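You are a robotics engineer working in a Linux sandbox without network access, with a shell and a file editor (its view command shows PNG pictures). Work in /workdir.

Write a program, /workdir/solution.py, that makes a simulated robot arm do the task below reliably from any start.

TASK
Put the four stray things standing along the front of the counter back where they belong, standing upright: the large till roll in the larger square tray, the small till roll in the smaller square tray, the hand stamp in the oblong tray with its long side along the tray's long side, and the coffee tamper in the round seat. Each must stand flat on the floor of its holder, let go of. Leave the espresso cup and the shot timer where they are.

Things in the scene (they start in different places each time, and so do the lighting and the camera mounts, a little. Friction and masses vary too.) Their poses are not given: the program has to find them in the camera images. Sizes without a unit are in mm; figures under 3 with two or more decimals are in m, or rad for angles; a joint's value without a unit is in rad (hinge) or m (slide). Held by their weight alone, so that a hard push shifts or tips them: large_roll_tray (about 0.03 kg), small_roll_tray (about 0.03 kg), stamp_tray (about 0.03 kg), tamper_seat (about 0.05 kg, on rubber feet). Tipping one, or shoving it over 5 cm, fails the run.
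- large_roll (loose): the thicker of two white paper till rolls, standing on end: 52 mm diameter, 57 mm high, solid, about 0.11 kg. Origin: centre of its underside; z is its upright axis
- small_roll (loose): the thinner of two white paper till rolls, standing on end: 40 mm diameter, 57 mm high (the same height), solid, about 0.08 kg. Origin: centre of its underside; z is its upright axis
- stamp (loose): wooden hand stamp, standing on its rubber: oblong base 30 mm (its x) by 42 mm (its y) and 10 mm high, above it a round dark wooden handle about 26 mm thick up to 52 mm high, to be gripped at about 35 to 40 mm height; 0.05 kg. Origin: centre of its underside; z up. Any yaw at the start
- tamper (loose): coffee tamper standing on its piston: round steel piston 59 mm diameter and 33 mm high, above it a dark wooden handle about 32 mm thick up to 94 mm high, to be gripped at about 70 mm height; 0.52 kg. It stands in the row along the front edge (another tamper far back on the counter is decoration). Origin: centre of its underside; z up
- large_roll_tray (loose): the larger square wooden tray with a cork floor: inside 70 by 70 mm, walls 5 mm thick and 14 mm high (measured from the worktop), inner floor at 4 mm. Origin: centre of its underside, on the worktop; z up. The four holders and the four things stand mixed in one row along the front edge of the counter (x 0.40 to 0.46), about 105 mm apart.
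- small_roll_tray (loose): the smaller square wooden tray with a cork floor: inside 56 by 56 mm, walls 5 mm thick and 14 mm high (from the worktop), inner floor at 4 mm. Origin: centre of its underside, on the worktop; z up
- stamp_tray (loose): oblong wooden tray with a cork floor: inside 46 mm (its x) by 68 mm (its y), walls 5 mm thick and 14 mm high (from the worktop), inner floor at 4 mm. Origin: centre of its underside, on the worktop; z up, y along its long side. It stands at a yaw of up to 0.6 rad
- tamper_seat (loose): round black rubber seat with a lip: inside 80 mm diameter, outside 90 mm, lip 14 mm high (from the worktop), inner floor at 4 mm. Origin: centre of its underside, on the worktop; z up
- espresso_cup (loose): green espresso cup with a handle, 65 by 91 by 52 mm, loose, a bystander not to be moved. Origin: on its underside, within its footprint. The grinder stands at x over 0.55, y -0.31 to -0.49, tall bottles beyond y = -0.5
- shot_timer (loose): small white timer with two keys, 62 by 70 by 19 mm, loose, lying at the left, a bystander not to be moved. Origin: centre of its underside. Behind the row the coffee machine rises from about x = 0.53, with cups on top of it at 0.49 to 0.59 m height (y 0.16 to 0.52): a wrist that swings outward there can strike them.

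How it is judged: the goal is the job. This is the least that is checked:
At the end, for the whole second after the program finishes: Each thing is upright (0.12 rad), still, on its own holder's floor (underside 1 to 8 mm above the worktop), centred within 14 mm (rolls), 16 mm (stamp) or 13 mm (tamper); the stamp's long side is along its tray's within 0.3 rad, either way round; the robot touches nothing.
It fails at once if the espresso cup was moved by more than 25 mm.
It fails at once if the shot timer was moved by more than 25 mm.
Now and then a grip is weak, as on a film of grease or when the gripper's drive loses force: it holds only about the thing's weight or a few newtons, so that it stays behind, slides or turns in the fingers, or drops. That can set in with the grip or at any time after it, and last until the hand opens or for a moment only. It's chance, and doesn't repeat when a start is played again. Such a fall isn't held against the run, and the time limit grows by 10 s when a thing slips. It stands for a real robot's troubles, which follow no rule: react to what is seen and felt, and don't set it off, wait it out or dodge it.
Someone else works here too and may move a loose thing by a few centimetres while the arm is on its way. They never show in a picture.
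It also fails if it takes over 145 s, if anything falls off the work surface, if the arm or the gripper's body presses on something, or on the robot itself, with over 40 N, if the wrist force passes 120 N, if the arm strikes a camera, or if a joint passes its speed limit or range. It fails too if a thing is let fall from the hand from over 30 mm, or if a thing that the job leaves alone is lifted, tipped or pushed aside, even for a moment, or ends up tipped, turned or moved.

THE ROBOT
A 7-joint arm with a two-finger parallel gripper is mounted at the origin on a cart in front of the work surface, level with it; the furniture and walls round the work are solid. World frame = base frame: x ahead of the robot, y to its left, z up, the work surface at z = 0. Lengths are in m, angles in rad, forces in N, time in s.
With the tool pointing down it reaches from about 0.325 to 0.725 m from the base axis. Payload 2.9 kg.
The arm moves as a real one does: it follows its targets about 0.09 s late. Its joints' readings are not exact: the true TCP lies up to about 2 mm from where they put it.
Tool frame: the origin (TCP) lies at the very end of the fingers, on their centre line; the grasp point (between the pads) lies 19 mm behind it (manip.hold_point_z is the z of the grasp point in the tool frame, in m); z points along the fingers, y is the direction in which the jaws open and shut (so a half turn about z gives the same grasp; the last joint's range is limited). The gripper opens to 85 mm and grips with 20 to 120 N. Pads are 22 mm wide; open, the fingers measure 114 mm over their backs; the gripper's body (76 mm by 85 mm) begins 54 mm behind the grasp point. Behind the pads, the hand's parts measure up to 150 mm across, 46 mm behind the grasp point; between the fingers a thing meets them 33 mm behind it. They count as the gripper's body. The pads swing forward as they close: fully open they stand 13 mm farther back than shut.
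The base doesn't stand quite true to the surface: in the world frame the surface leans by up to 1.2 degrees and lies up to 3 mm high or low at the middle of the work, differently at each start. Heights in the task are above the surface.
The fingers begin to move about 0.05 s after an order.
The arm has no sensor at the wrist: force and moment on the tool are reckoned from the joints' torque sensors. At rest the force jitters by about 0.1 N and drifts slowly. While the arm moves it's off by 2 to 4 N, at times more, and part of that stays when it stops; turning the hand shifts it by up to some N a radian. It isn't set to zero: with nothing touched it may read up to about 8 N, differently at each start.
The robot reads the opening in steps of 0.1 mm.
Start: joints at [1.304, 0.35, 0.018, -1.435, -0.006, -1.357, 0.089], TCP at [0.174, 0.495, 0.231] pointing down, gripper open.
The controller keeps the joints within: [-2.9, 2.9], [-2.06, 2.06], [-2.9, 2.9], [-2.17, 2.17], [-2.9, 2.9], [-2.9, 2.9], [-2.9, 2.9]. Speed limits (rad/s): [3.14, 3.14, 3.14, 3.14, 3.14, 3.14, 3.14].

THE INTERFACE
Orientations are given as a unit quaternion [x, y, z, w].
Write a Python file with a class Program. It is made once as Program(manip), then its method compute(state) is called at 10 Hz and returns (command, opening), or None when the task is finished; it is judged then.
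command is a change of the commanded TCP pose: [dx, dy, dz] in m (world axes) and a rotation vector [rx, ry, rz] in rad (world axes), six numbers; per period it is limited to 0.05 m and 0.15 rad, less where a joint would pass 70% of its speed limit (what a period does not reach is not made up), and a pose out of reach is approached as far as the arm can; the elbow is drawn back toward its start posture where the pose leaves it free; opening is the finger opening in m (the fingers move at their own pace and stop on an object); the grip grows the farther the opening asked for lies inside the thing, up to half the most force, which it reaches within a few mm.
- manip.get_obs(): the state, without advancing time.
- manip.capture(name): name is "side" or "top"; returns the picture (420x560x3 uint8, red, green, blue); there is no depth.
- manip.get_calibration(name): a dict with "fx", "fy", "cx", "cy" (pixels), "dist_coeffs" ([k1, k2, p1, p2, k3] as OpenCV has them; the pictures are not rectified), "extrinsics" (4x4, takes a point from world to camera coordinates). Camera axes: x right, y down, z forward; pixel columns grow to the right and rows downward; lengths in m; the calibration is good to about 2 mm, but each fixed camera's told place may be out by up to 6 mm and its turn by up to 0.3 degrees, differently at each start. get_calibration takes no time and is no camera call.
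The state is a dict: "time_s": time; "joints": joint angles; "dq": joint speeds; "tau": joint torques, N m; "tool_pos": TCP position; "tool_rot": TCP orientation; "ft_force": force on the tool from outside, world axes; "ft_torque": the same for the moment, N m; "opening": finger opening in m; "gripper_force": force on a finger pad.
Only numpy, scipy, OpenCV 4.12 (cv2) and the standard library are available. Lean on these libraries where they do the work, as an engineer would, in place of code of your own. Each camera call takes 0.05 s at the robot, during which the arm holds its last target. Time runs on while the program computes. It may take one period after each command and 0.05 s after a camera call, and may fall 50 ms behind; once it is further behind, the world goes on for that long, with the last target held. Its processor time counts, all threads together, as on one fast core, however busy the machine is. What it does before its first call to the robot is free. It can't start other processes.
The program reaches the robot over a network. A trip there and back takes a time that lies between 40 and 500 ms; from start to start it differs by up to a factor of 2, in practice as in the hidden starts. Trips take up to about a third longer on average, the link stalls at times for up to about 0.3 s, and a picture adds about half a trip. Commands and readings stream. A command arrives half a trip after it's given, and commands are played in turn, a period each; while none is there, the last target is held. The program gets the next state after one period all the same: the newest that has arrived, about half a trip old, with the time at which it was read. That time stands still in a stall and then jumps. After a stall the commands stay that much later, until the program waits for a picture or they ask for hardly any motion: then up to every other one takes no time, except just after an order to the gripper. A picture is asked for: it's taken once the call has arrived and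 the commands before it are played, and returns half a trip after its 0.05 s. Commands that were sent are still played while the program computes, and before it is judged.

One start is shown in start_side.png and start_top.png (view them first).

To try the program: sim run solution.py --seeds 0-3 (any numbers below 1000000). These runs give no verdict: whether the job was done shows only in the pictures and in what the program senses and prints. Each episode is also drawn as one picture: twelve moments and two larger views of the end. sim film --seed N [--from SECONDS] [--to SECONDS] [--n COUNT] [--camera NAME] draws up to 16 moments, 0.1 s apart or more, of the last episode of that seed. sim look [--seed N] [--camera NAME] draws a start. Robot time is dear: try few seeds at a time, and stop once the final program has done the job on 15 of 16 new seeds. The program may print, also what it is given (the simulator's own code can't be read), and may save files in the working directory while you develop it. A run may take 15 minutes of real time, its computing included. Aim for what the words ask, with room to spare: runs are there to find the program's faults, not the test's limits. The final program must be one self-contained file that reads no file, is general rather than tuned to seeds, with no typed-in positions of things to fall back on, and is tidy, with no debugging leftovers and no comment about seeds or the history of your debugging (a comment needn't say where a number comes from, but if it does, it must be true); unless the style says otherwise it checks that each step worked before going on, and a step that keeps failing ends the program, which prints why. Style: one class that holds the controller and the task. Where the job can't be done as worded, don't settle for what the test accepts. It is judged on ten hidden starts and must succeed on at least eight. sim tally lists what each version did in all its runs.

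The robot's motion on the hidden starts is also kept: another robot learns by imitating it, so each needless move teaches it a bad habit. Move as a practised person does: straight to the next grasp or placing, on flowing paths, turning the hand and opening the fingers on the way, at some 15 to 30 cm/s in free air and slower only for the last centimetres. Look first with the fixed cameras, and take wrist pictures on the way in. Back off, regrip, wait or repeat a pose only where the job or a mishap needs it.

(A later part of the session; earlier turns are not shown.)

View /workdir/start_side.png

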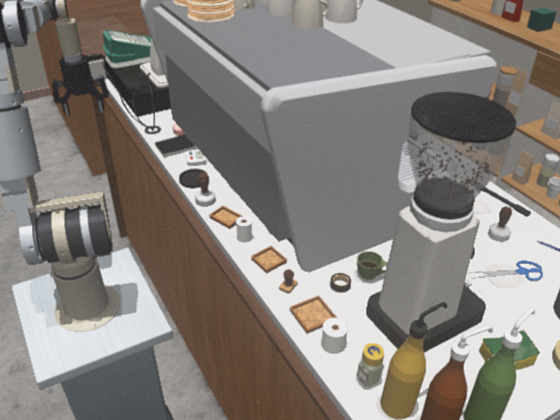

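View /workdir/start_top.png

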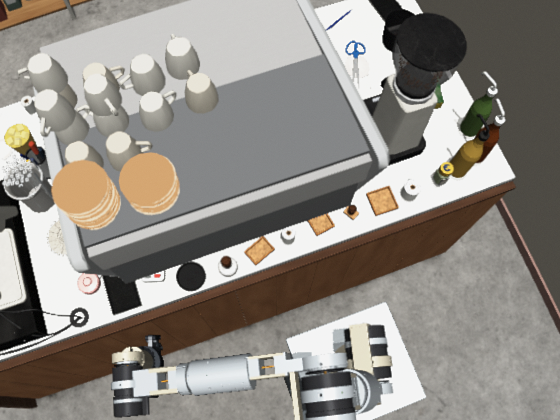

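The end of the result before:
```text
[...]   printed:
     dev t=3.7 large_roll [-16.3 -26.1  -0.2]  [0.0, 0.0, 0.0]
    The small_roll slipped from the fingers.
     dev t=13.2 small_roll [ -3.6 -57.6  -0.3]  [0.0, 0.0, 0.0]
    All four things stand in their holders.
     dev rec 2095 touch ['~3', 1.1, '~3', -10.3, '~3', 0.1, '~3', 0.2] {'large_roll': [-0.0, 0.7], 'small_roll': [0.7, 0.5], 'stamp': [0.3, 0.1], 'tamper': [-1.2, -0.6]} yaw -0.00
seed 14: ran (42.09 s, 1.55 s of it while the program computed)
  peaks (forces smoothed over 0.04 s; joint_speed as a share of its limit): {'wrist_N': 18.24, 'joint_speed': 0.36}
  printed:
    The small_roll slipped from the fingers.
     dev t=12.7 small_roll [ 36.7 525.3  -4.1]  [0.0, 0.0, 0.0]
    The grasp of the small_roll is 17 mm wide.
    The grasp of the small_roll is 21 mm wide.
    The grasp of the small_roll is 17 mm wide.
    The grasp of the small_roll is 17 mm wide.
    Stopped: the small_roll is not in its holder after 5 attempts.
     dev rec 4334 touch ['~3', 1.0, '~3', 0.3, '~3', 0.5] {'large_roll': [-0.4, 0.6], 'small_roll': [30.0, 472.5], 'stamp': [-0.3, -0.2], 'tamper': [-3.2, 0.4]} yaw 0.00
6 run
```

```bash
cd /workdir; cat > slips.py <<'E'
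import pickle,sys,numpy as np
np.set_printoptions(precision=0,suppress=True,linewidth=200)
for k in sys.argv[1:]:
    L=pickle.load(open('data/s%s.pkl'%k,'rb'))['log'];print(k)
    bad=[i for i,(st,p,o,h) in enumerate(L) if h and st['gripper_force']<50]
    idx=sorted({j for i in bad for j in range(i-5,i+3)})
    for j in idx:
        st,p,o,h=L[j];print('  %.2f'%st['time_s'],'cmd',p[:3]*1000,'meas',st['tool_pos']*1000,'op %.1f gf %.1f fz %.1f'%(st['opening']*1000,st['gripper_force'],st['ft_force'][2]),h)
E
python3 slips.py 4413 7271 2095 4334; python3 replay.py 2095 l 14 19.5; python3 replay.py 4334 n 8 18 | grep -e look -e small_roll\ ; sim film --seed 14 --from 10 --to 13 --n 12
```

View /workdir/a.png

```text
4413
  19.56 cmd [437.  54.  20.] meas [437.  54.  20.] op 57.4 gf 0.0 fz 1.8 None
  19.67 cmd [437.  54.  20.] meas [437.  54.  20.] op 41.3 gf 0.0 fz 1.8 None
  19.76 cmd [437.  54.  20.] meas [437.  54.  20.] op 27.5 gf 0.0 fz 1.8 None
  19.87 cmd [437.  54.  20.] meas [437.  54.  20.] op 23.7 gf 58.4 fz 7.0 None
  19.96 cmd [437.  54.  23.] meas [437.  54.  20.] op 23.7 gf 58.8 fz 5.4 stamp
  20.06 cmd [437.  54.  33.] meas [437.  54.  20.] op 25.1 gf 13.6 fz 3.4 stamp
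  20.17 cmd [437.  54.  49.] meas [437.  54.  20.] op 26.0 gf 3.0 fz 1.9 stamp
  20.27 cmd [437.  56.  62.] meas [433.  54.  22.] op 26.0 gf 2.8 fz -0.0 stamp
  20.37 cmd [437.  60.  68.] meas [434.  54.  33.] op 26.0 gf 1.3 fz -0.1 stamp
  20.47 cmd [436.  69.  69.] meas [435.  55.  48.] op 23.6 gf 0.2 fz 0.9 stamp
  20.56 cmd [434.  83.  69.] meas [435.  56.  59.] op 8.7 gf 0.0 fz 1.8 stamp
  20.67 cmd [433.  94.  68.] meas [435.  61.  66.] op 2.0 gf 0.0 fz 1.3 stamp
  20.76 cmd [432.  98.  68.] meas [435.  68.  68.] op 2.0 gf 0.0 fz 0.2 stamp
  20.86 cmd [432.  98.  71.] meas [434.  78.  69.] op 2.0 gf 0.0 fz 0.9 None
  20.96 cmd [432.  98.  80.] meas [433.  92.  70.] op 2.0 gf 0.0 fz 1.0 None
7271
  16.46 cmd [ 437. -377.   24.] meas [ 437. -377.   24.] op 76.1 gf 0.0 fz 1.0 None
  16.55 cmd [ 437. -377.   24.] meas [ 437. -377.   24.] op 63.5 gf 0.0 fz 1.2 None
  16.64 cmd [ 437. -377.   24.] meas [ 437. -377.   25.] op 50.8 gf 63.5 fz 4.7 None
  16.76 cmd [ 437. -377.   28.] meas [ 438. -377.   25.] op 50.8 gf 63.1 fz 8.2 large_roll
  16.85 cmd [ 437. -377.   38.] meas [ 438. -377.   24.] op 50.8 gf 63.3 fz 6.4 large_roll
  16.96 cmd [ 437. -377.   55.] meas [ 438. -377.   24.] op 51.9 gf 6.7 fz 1.2 large_roll
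  17.05 cmd [ 437. -374.   72.] meas [ 435. -375.   26.] op 51.9 gf 4.0 fz -1.0 large_roll
  17.16 cmd [ 437. -366.   84.] meas [ 433. -375.   40.] op 51.9 gf 2.5 fz -2.4 large_roll
  17.25 cmd [ 436. -350.   95.] meas [ 434. -375.   57.] op 51.6 gf 2.5 fz -1.4 large_roll
  17.35 cmd [ 436. -328.  106.] meas [ 433. -372.   73.] op 38.1 gf 0.0 fz -0.9 large_roll
  17.46 cmd [ 435. -311.  110.] meas [ 437. -361.   89.] op 29.0 gf 0.0 fz 0.3 large_roll
  17.56 cmd [ 435. -304.  112.] meas [ 438. -342.  100.] op 29.0 gf 0.0 fz -0.2 large_roll
  17.65 cmd [ 435. -304.  115.] meas [ 439. -322.  108.] op 29.0 gf 0.0 fz 0.4 None
  17.75 cmd [ 435. -304.  121.] meas [ 440. -305.  112.] op 29.0 gf 0.0 fz -0.7 None
  27.73 cmd [444.  54.  18.] meas [444.  54.  19.] op 52.6 gf 0.0 fz 1.0 None
  27.83 cmd [444.  54.  18.] meas [444.  55.  19.] op 36.3 gf 0.0 fz 1.1 None
  27.93 cmd [444.  54.  18.] meas [444.  54.  19.] op 23.8 gf 58.7 fz 4.0 None
  28.03 cmd [444.  54.  22.] meas [444.  54.  19.] op 23.7 gf 58.4 fz 5.9 stamp
  28.13 cmd [444.  54.  31.] meas [444.  54.  19.] op 23.7 gf 58.5 fz 4.6 stamp
  28.23 cmd [444.  54.  47.] meas [443.  54.  19.] op 25.5 gf 7.9 fz 0.4 stamp
  28.32 cmd [444.  57.  65.] meas [440.  54.  19.] op 25.9 gf 4.4 fz -1.2 stamp
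  28.43 cmd [443.  64.  78.] meas [439.  53.  30.] op 23.7 gf 58.7 fz -1.6 stamp
  28.53 cmd [442.  76.  92.] meas [441.  55.  46.] op 23.7 gf 58.7 fz -0.9 stamp
2095
  11.34 cmd [ 449. -381.   18.] meas [ 449. -381.   18.] op 73.5 gf 0.0 fz 1.0 None
  11.43 cmd [ 449. -381.   18.] meas [ 449. -381.   18.] op 60.6 gf 0.0 fz 1.4 None
  11.53 cmd [ 449. -381.   18.] meas [ 449. -381.   17.] op 45.7 gf 0.0 fz 1.6 None
  11.62 cmd [ 449. -381.   18.] meas [ 449. -381.   17.] op 38.9 gf 61.3 fz 9.0 None
  11.74 cmd [ 449. -381.   21.] meas [ 449. -381.   17.] op 38.9 gf 60.8 fz 10.6 small_roll
  11.82 cmd [ 449. -381.   31.] meas [ 449. -381.   17.] op 39.1 gf 45.9 fz 1.8 small_roll
  11.94 cmd [ 449. -381.   48.] meas [ 449. -381.   16.] op 39.8 gf 5.0 fz 1.8 small_roll
  12.04 cmd [ 449. -379.   68.] meas [ 449. -380.   18.] op 39.9 gf 4.8 fz -1.4 small_roll
  12.14 cmd [ 450. -370.   83.] meas [ 446. -379.   27.] op 39.9 gf 3.7 fz -1.2 small_roll
  12.23 cmd [ 450. -355.  100.] meas [ 446. -379.   42.] op 39.8 gf 2.5 fz -0.4 small_roll
  12.34 cmd [ 450. -338.  118.] meas [ 445. -379.   63.] op 32.8 gf 0.0 fz 0.1 small_roll
  12.43 cmd [ 450. -326.  128.] meas [ 444. -375.   79.] op 18.4 gf 0.0 fz -0.6 small_roll
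  12.54 cmd [ 450. -322.  132.] meas [ 449. -361.  100.] op 17.0 gf 0.0 fz 0.5 small_roll
  12.62 cmd [ 450. -322.  135.] meas [ 449. -348.  113.] op 17.0 gf 0.0 fz -0.1 None
  12.72 cmd [ 450. -322.  142.] meas [ 451. -330.  127.] op 17.0 gf 0.0 fz 0.8 None
  15.55 cmd [ 446. -379.   18.] meas [ 446. -379.   19.] op 72.5 gf 0.0 fz 1.3 None
  15.65 cmd [ 446. -379.   18.] meas [ 447. -379.   18.] op 58.2 gf 0.0 fz 1.3 None
  15.73 cmd [ 446. -379.   18.] meas [ 446. -379.   18.] op 45.7 gf 0.0 fz 1.2 None
  15.85 cmd [ 446. -379.   18.] meas [ 447. -380.   19.] op 38.9 gf 60.3 fz 2.6 None
  15.95 cmd [ 446. -379.   21.] meas [ 447. -380.   19.] op 38.9 gf 60.5 fz 6.3 small_roll
  16.05 cmd [ 446. -379.   32.] meas [ 447. -379.   18.] op 39.3 gf 28.8 fz 3.1 small_roll
  16.16 cmd [ 446. -379.   49.] meas [ 447. -379.   18.] op 39.4 gf 21.7 fz 2.0 small_roll
  16.26 cmd [ 446. -377.   69.] meas [ 444. -377.   19.] op 39.4 gf 21.6 fz -2.0 small_roll
  16.34 cmd [ 447. -368.   86.] meas [ 442. -375.   27.] op 39.4 gf 21.6 fz -2.5 small_roll
  16.46 cmd [ 447. -353.  105.] meas [ 443. -376.   48.] op 39.4 gf 21.6 fz -0.7 small_roll
  16.55 cmd [ 447. -337.  123.] meas [ 443. -375.   66.] op 39.4 gf 21.6 fz 0.0 small_roll
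  16.65 cmd [ 448. -323.  136.] meas [ 444. -367.   84.] op 39.4 gf 21.6 fz -0.6 small_roll
  16.76 cmd [ 448. -308.  141.] meas [ 447. -353.  107.] op 39.4 gf 21.6 fz -0.0 small_roll
  16.84 cmd [ 448. -286.  142.] meas [ 448. -340.  122.] op 39.4 gf 21.6 fz -0.0 small_roll
  16.96 cmd [ 449. -262.  142.] meas [ 449. -322.  136.] op 39.4 gf 21.6 fz 0.7 small_roll
  17.06 cmd [ 449. -237.  141.] meas [ 448. -305.  140.] op 39.4 gf 21.6 fz -0.7 small_roll
  17.15 cmd [ 450. -213.  136.] meas [ 447. -284.  142.] op 39.4 gf 21.6 fz -0.1 small_roll
  17.26 cmd [ 450. -191.  127.] meas [ 447. -258.  142.] op 39.4 gf 21.6 fz -0.0 small_roll
  17.36 cmd [ 451. -168.  117.] meas [ 448. -233.  140.] op 39.4 gf 21.6 fz 0.7 small_roll
  17.46 cmd [ 451. -146.  107.] meas [ 449. -208.  135.] op 39.4 gf 21.6 fz 1.0 small_roll
  17.55 cmd [ 451. -123.   97.] meas [ 450. -188.  127.] op 39.4 gf 21.6 fz 0.9 small_roll
  17.65 cmd [ 452. -101.   87.] meas [ 449. -170.  118.] op 39.4 gf 21.6 fz 0.3 small_roll
  17.75 cmd [452. -80.  77.] meas [ 449. -149.  108.] op 39.4 gf 21.6 fz 0.8 small_roll
  17.84 cmd [453. -64.  70.] meas [ 450. -127.   99.] op 39.4 gf 21.6 fz 0.3 small_roll
  17.95 cmd [453. -55.  66.] meas [ 451. -101.   90.] op 39.4 gf 21.6 fz 0.2 small_roll
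  18.05 cmd [453. -52.  64.] meas [452. -81.  82.] op 39.4 gf 21.6 fz 1.2 small_roll
  18.06 cmd [453. -52.  62.] meas [452. -79.  82.] op 39.4 gf 21.6 fz 1.4 small_roll
  18.62 cmd [453. -52.  55.] meas [453. -51.  65.] op 39.4 gf 21.6 fz 0.1 small_roll
  18.72 cmd [452. -51.  47.] meas [453. -51.  64.] op 39.4 gf 21.6 fz 0.3 small_roll
  18.82 cmd [452. -51.  40.] meas [453. -52.  60.] op 39.4 gf 21.6 fz 1.2 small_roll
  18.93 cmd [452. -51.  36.] meas [453. -52.  53.] op 39.4 gf 21.6 fz 0.5 small_roll
  19.02 cmd [452. -51.  33.] meas [452. -52.  46.] op 39.4 gf 21.6 fz 0.6 small_roll
  19.12 cmd [452. -51.  30.] meas [452. -52.  39.] op 39.4 gf 21.6 fz -0.2 small_roll
  19.23 cmd [452. -51.  28.] meas [452. -51.  36.] op 39.4 gf 21.6 fz 0.8 small_roll
  19.32 cmd [452. -51.  27.] meas [452. -51.  33.] op 39.4 gf 21.6 fz 0.8 small_roll
  19.43 cmd [452. -51.  25.] meas [452. -51.  30.] op 39.4 gf 21.6 fz 0.6 small_roll
  19.52 cmd [452. -51.  24.] meas [452. -51.  28.] op 39.4 gf 21.6 fz 1.1 small_roll
  19.62 cmd [452. -51.  23.] meas [452. -51.  27.] op 39.4 gf 21.6 fz 1.1 small_roll
  19.73 cmd [452. -51.  22.] meas [452. -51.  25.] op 39.4 gf 21.6 fz 0.9 small_roll
  19.82 cmd [452. -51.  21.] meas [452. -51.  24.] op 39.4 gf 21.6 fz 1.4 small_roll
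  19.93 cmd [452. -51.  19.] meas [452. -51.  23.] op 39.4 gf 21.8 fz 4.4 small_roll
  20.02 cmd [452. -51.  18.] meas [453. -51.  22.] op 39.4 gf 21.8 fz 3.8 small_roll
  20.12 cmd [452. -51.  17.] meas [453. -51.  21.] op 39.4 gf 21.8 fz 3.9 small_roll
  20.22 cmd [452. -51.  16.] meas [453. -51.  20.] op 39.4 gf 21.8 fz 3.6 small_roll
  20.32 cmd [452. -51.  15.] meas [453. -51.  18.] op 39.4 gf 21.8 fz 3.7 small_roll
  20.40 cmd [452. -51.  15.] meas [453. -51.  18.] op 39.4 gf 21.8 fz 3.9 None
  20.52 cmd [452. -51.  15.] meas [453. -51.  16.] op 38.9 gf 59.5 fz 8.8 None
4334
  10.79 cmd [ 436. -381.   22.] meas [ 435. -380.   23.] op 69.0 gf 0.0 fz -0.2 None
  10.88 cmd [ 436. -381.   22.] meas [ 435. -380.   22.] op 55.8 gf 0.0 fz 0.2 None
  10.99 cmd [ 436. -381.   22.] meas [ 435. -380.   21.] op 39.3 gf 31.3 fz 26.6 None
  11.10 cmd [ 436. -381.   26.] meas [ 436. -380.   22.] op 38.9 gf 60.9 fz 11.8 small_roll
  11.20 cmd [ 436. -381.   36.] meas [ 436. -380.   21.] op 38.9 gf 60.6 fz 4.1 small_roll
  11.30 cmd [ 436. -380.   52.] meas [ 435. -380.   20.] op 39.8 gf 8.1 fz -1.7 small_roll
  11.40 cmd [ 436. -378.   66.] meas [ 434. -379.   26.] op 39.9 gf 3.8 fz -1.9 small_roll
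  11.50 cmd [ 437. -372.   73.] meas [ 432. -378.   39.] op 39.9 gf 2.5 fz -0.9 small_roll
  11.58 cmd [ 438. -360.   75.] meas [ 434. -379.   51.] op 39.8 gf 2.6 fz -1.5 small_roll
  11.70 cmd [ 441. -341.   73.] meas [ 435. -378.   65.] op 31.6 gf 0.0 fz -0.6 small_roll
  11.79 cmd [ 443. -325.   71.] meas [ 436. -374.   73.] op 17.8 gf 0.0 fz -1.2 small_roll
  11.90 cmd [ 444. -317.   71.] meas [ 439. -361.   76.] op 17.0 gf 0.0 fz -0.1 small_roll
  12.00 cmd [ 444. -317.   73.] meas [ 441. -342.   75.] op 17.0 gf 0.0 fz -0.1 None
  12.10 cmd [ 444. -317.   82.] meas [ 445. -323.   73.] op 17.0 gf 0.0 fz -0.6 None
14.54 cmd [ 446.4 -379.2   73.1  900. ] 77 meas [ 446.5 -379.    85.6] op 77.1 gf 0.0 [ 0.4  5.  -0.1] None
14.66 cmd [ 446.4 -379.2   59.6  900. ] 77 meas [ 447.1 -379.4   84.8] op 77.1 gf 0.0 [ 0.4  4.6 -0.3] None
14.75 cmd [ 446.4 -379.2   50.2  900. ] 77 meas [ 448.7 -380.8   82.6] op 77.1 gf 0.0 [-0.3  3.4  1.8] None
14.84 cmd [ 446.4 -379.2   42.8  900. ] 77 meas [ 449.2 -381.3   74.6] op 77.1 gf 0.0 [-0.6  3.3  2.9] None
14.93 cmd [ 446.4 -379.2   35.5  900. ] 77 meas [ 448.2 -379.9   62.2] op 77.1 gf 0.0 [-0.5  4.   0.7] None
15.06 cmd [ 446.4 -379.2   28.1  900. ] 77 meas [ 447.3 -378.9   49.5] op 77.1 gf 0.0 [-0.8  4.8  1.7] None
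15.16 cmd [ 446.4 -379.2   21.   900. ] 77 meas [ 447.2 -378.9   41.9] op 77.1 gf 0.0 [-0.3  4.8  1.8] None
15.26 cmd [ 446.4 -379.2   18.   900. ] 77 meas [ 446.9 -379.    34.6] op 77.1 gf 0.0 [0.4 5.2 1.5] None
15.36 cmd [ 446.4 -379.2   18.   900. ] 17 meas [ 446.7 -379.    27.2] op 77.1 gf 0.0 [-0.4  4.1  1.8] None
15.45 cmd [ 446.4 -379.2   18.   900. ] 17 meas [ 446.4 -378.8   21.3] op 77.1 gf 0.0 [0.1 4.2 1.5] None
15.55 cmd [ 446.4 -379.2   18.   900. ] 17 meas [ 446.3 -378.9   18.6] op 72.5 gf 0.0 [-0.7  3.8  1.3] None
15.65 cmd [ 446.4 -379.2   18.   900. ] 17 meas [ 446.5 -379.    18.4] op 58.2 gf 0.0 [-0.6  3.6  1.3] None
15.73 cmd [ 446.4 -379.2   18.   900. ] 17 meas [ 446.5 -379.    18.3] op 45.7 gf 0.0 [-0.6  3.8  1.2] None
15.85 cmd [ 446.4 -379.2   18.   900. ] 17 meas [ 447.4 -379.7   18.7] op 38.9 gf 60.3 [0.1 3.8 2.6] None
15.95 cmd [ 446.4 -379.2   21.5  900. ] 17 meas [ 447.2 -379.6   18.7] op 38.9 gf 60.5 [0.2 3.8 6.3] small_roll
16.05 cmd [ 446.4 -379.2   31.6  900. ] 17 meas [ 447.2 -379.5   18.3] op 39.3 gf 28.8 [0.5 3.5 3.1] small_roll
16.16 cmd [ 446.5 -379.1   48.5  900. ] 17 meas [ 447.1 -379.5   18.3] op 39.4 gf 21.7 [0.6 3.5 2. ] small_roll
16.26 cmd [ 446.5 -376.7   68.7  899.9] 17 meas [ 444.4 -377.3   19. ] op 39.4 gf 21.6 [-0.5  4.  -2. ] small_roll
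16.34 cmd [ 446.7 -368.1   85.7  899.8] 17 meas [ 441.7 -375.4   26.5] op 39.4 gf 21.6 [-0.3  3.7 -2.5] small_roll
16.46 cmd [ 447.  -353.   104.5  899.5] 17 meas [ 443.3 -376.3   47.9] op 39.4 gf 21.6 [ 1.1  4.9 -0.7] small_roll
16.55 cmd [ 447.3 -337.4  123.   899.1] 17 meas [ 443.2 -375.    66. ] op 39.4 gf 21.6 [-0.1  1.9  0. ] small_roll
16.65 cmd [ 447.5 -323.5  135.7  898.8] 17 meas [ 443.9 -366.8   84.4] op 39.4 gf 21.6 [ 0.5  3.3 -0.6] small_roll
16.76 cmd [ 447.8 -308.2  140.9  898.5] 17 meas [ 447.2 -352.8  106.9] op 39.4 gf 21.6 [ 0.2  3.1 -0. ] small_roll
16.84 cmd [ 448.3 -286.2  141.8  898.1] 17 meas [ 447.9 -339.9  121.8] op 39.4 gf 21.6 [-0.9  3.7 -0. ] small_roll
16.96 cmd [ 448.8 -261.6  141.8  897.6] 17 meas [ 449.  -322.1  135.8] op 39.4 gf 21.6 [1.  2.6 0.7] small_roll
17.06 cmd [ 449.2 -237.   141.3  897. ] 17 meas [ 448.1 -305.   140.4] op 39.4 gf 21.6 [ 0.4  2.7 -0.7] small_roll
17.15 cmd [ 449.7 -213.4  136.5  896.6] 17 meas [ 446.6 -284.4  141.5] op 39.4 gf 21.6 [-0.8  3.7 -0.1] small_roll
17.26 cmd [ 450.1 -190.8  127.   896.1] 17 meas [ 447.4 -257.7  141.7] op 39.4 gf 21.6 [-0.3  3.8 -0. ] small_roll
17.36 cmd [ 450.6 -168.3  116.9  895.6] 17 meas [ 448.2 -233.3  140.4] op 39.4 gf 21.6 [-0.3  3.5  0.7] small_roll
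17.46 cmd [ 451.  -145.9  106.8  895.2] 17 meas [ 449.3 -208.4  134.8] op 39.4 gf 21.6 [-0.6  3.3  1. ] small_roll
17.55 cmd [ 451.5 -123.5   96.7  894.7] 17 meas [ 449.8 -188.2  127.3] op 39.4 gf 21.6 [0.4 2.7 0.9] small_roll
17.65 cmd [ 451.9 -101.    86.6  894.2] 17 meas [ 448.7 -170.5  117.9] op 39.4 gf 21.6 [-0.3  3.2  0.3] small_roll
17.75 cmd [452.3 -79.8  77.  893.8] 17 meas [ 448.6 -149.3  107.8] op 39.4 gf 21.6 [-0.4  1.7  0.8] small_roll
17.84 cmd [452.6 -64.4  70.  893.5] 17 meas [ 449.8 -126.6   98.8] op 39.4 gf 21.6 [-1.9  3.1  0.3] small_roll
17.95 cmd [452.8 -55.1  65.9 893.3] 17 meas [ 451.4 -101.    89.7] op 39.4 gf 21.6 [-0.6  3.5  0.2] small_roll
18.05 cmd [452.9 -52.   64.5 893.2] 17 meas [452.1 -80.6  82.2] op 39.4 gf 21.6 [-0.2  4.1  1.2] small_roll
18.06 cmd [452.8 -51.9  61.5 892.3] 17 meas [452.1 -79.   81.5] op 39.4 gf 21.6 [-0.   4.5  1.4] small_roll
18.62 cmd [452.6 -51.6  54.5 890.4] 17 meas [453.  -50.5  65.1] op 39.4 gf 21.6 [-0.1  3.6  0.1] small_roll
18.72 cmd [452.4 -51.4  47.2 889.2] 17 meas [453.2 -51.   64. ] op 39.4 gf 21.6 [0.2 3.3 0.3] small_roll
18.82 cmd [452.4 -51.4  40.1 888.8] 17 meas [453.1 -51.9  60.3] op 39.4 gf 21.6 [-0.3  4.2  1.2] small_roll
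18.93 cmd [452.4 -51.4  36.2 888.7] 17 meas [452.6 -52.1  52.8] op 39.4 gf 21.6 [0.3 4.3 0.5] small_roll
19.02 cmd [452.4 -51.4  33.1 888.7] 17 meas [452.5 -52.1  46.2] op 39.4 gf 21.6 [0.6 3.1 0.6] small_roll
19.12 cmd [452.4 -51.4  29.9 888.7] 17 meas [452.2 -51.6  39.5] op 39.4 gf 21.6 [-0.   3.1 -0.2] small_roll
19.23 cmd [452.4 -51.4  27.5 888.6] 17 meas [452.3 -51.4  35.9] op 39.4 gf 21.6 [0.2 3.6 0.8] small_roll
19.32 cmd [452.4 -51.4  26.5 888.6] 17 meas [452.4 -51.3  33. ] op 39.4 gf 21.6 [0.4 3.9 0.8] small_roll
19.43 cmd [452.4 -51.4  25.3 888.6] 17 meas [452.4 -51.1  29.8] op 39.4 gf 21.6 [-0.4  4.4  0.6] small_roll
look 9.4 [ 434.4 -380.    89.2 1000. ]
         small_roll [-0.9 -0.2] m 0.91 sh 1.00 g 3/3 ang [0.0, 0.0, 0.0] 
look 12.5 [ 444.  -317.4  105.   902. ]
         small_roll [ 33.7 518.6] m 0.84 sh 0.55 g 3/-109 ang [0.0, 0.0, 0.0] touched
         small_roll [ -76.2 -200.4] m 1.21 sh 0.38 g 2/-1 ang [0.0, 0.0, 0.0] touched
         small_roll [ 76.2 200.4] m 0.84 sh 0.55 g 3/-48 ang [0.0, 0.0, 0.0] touched
         small_roll [ -76.2 -200.4] m 1.21 sh 0.38 g 2/-1 ang [0.0, 0.0, 0.0] touched
         small_roll [ 76.2 200.4] m 0.84 sh 0.55 g 3/-48 ang [0.0, 0.0, 0.0] touched
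   lean small_roll [0.02, -0.0, 0.0] m 0.83 -> 0.77
look 14.1 [ 444.1 -170.5   87.8  800. ]
         small_roll hidden 
look 16.9 [449.1 -56.3  64.7 803.3]
         small_roll hidden 
picture: /workdir/pics/part_0_14.png
```

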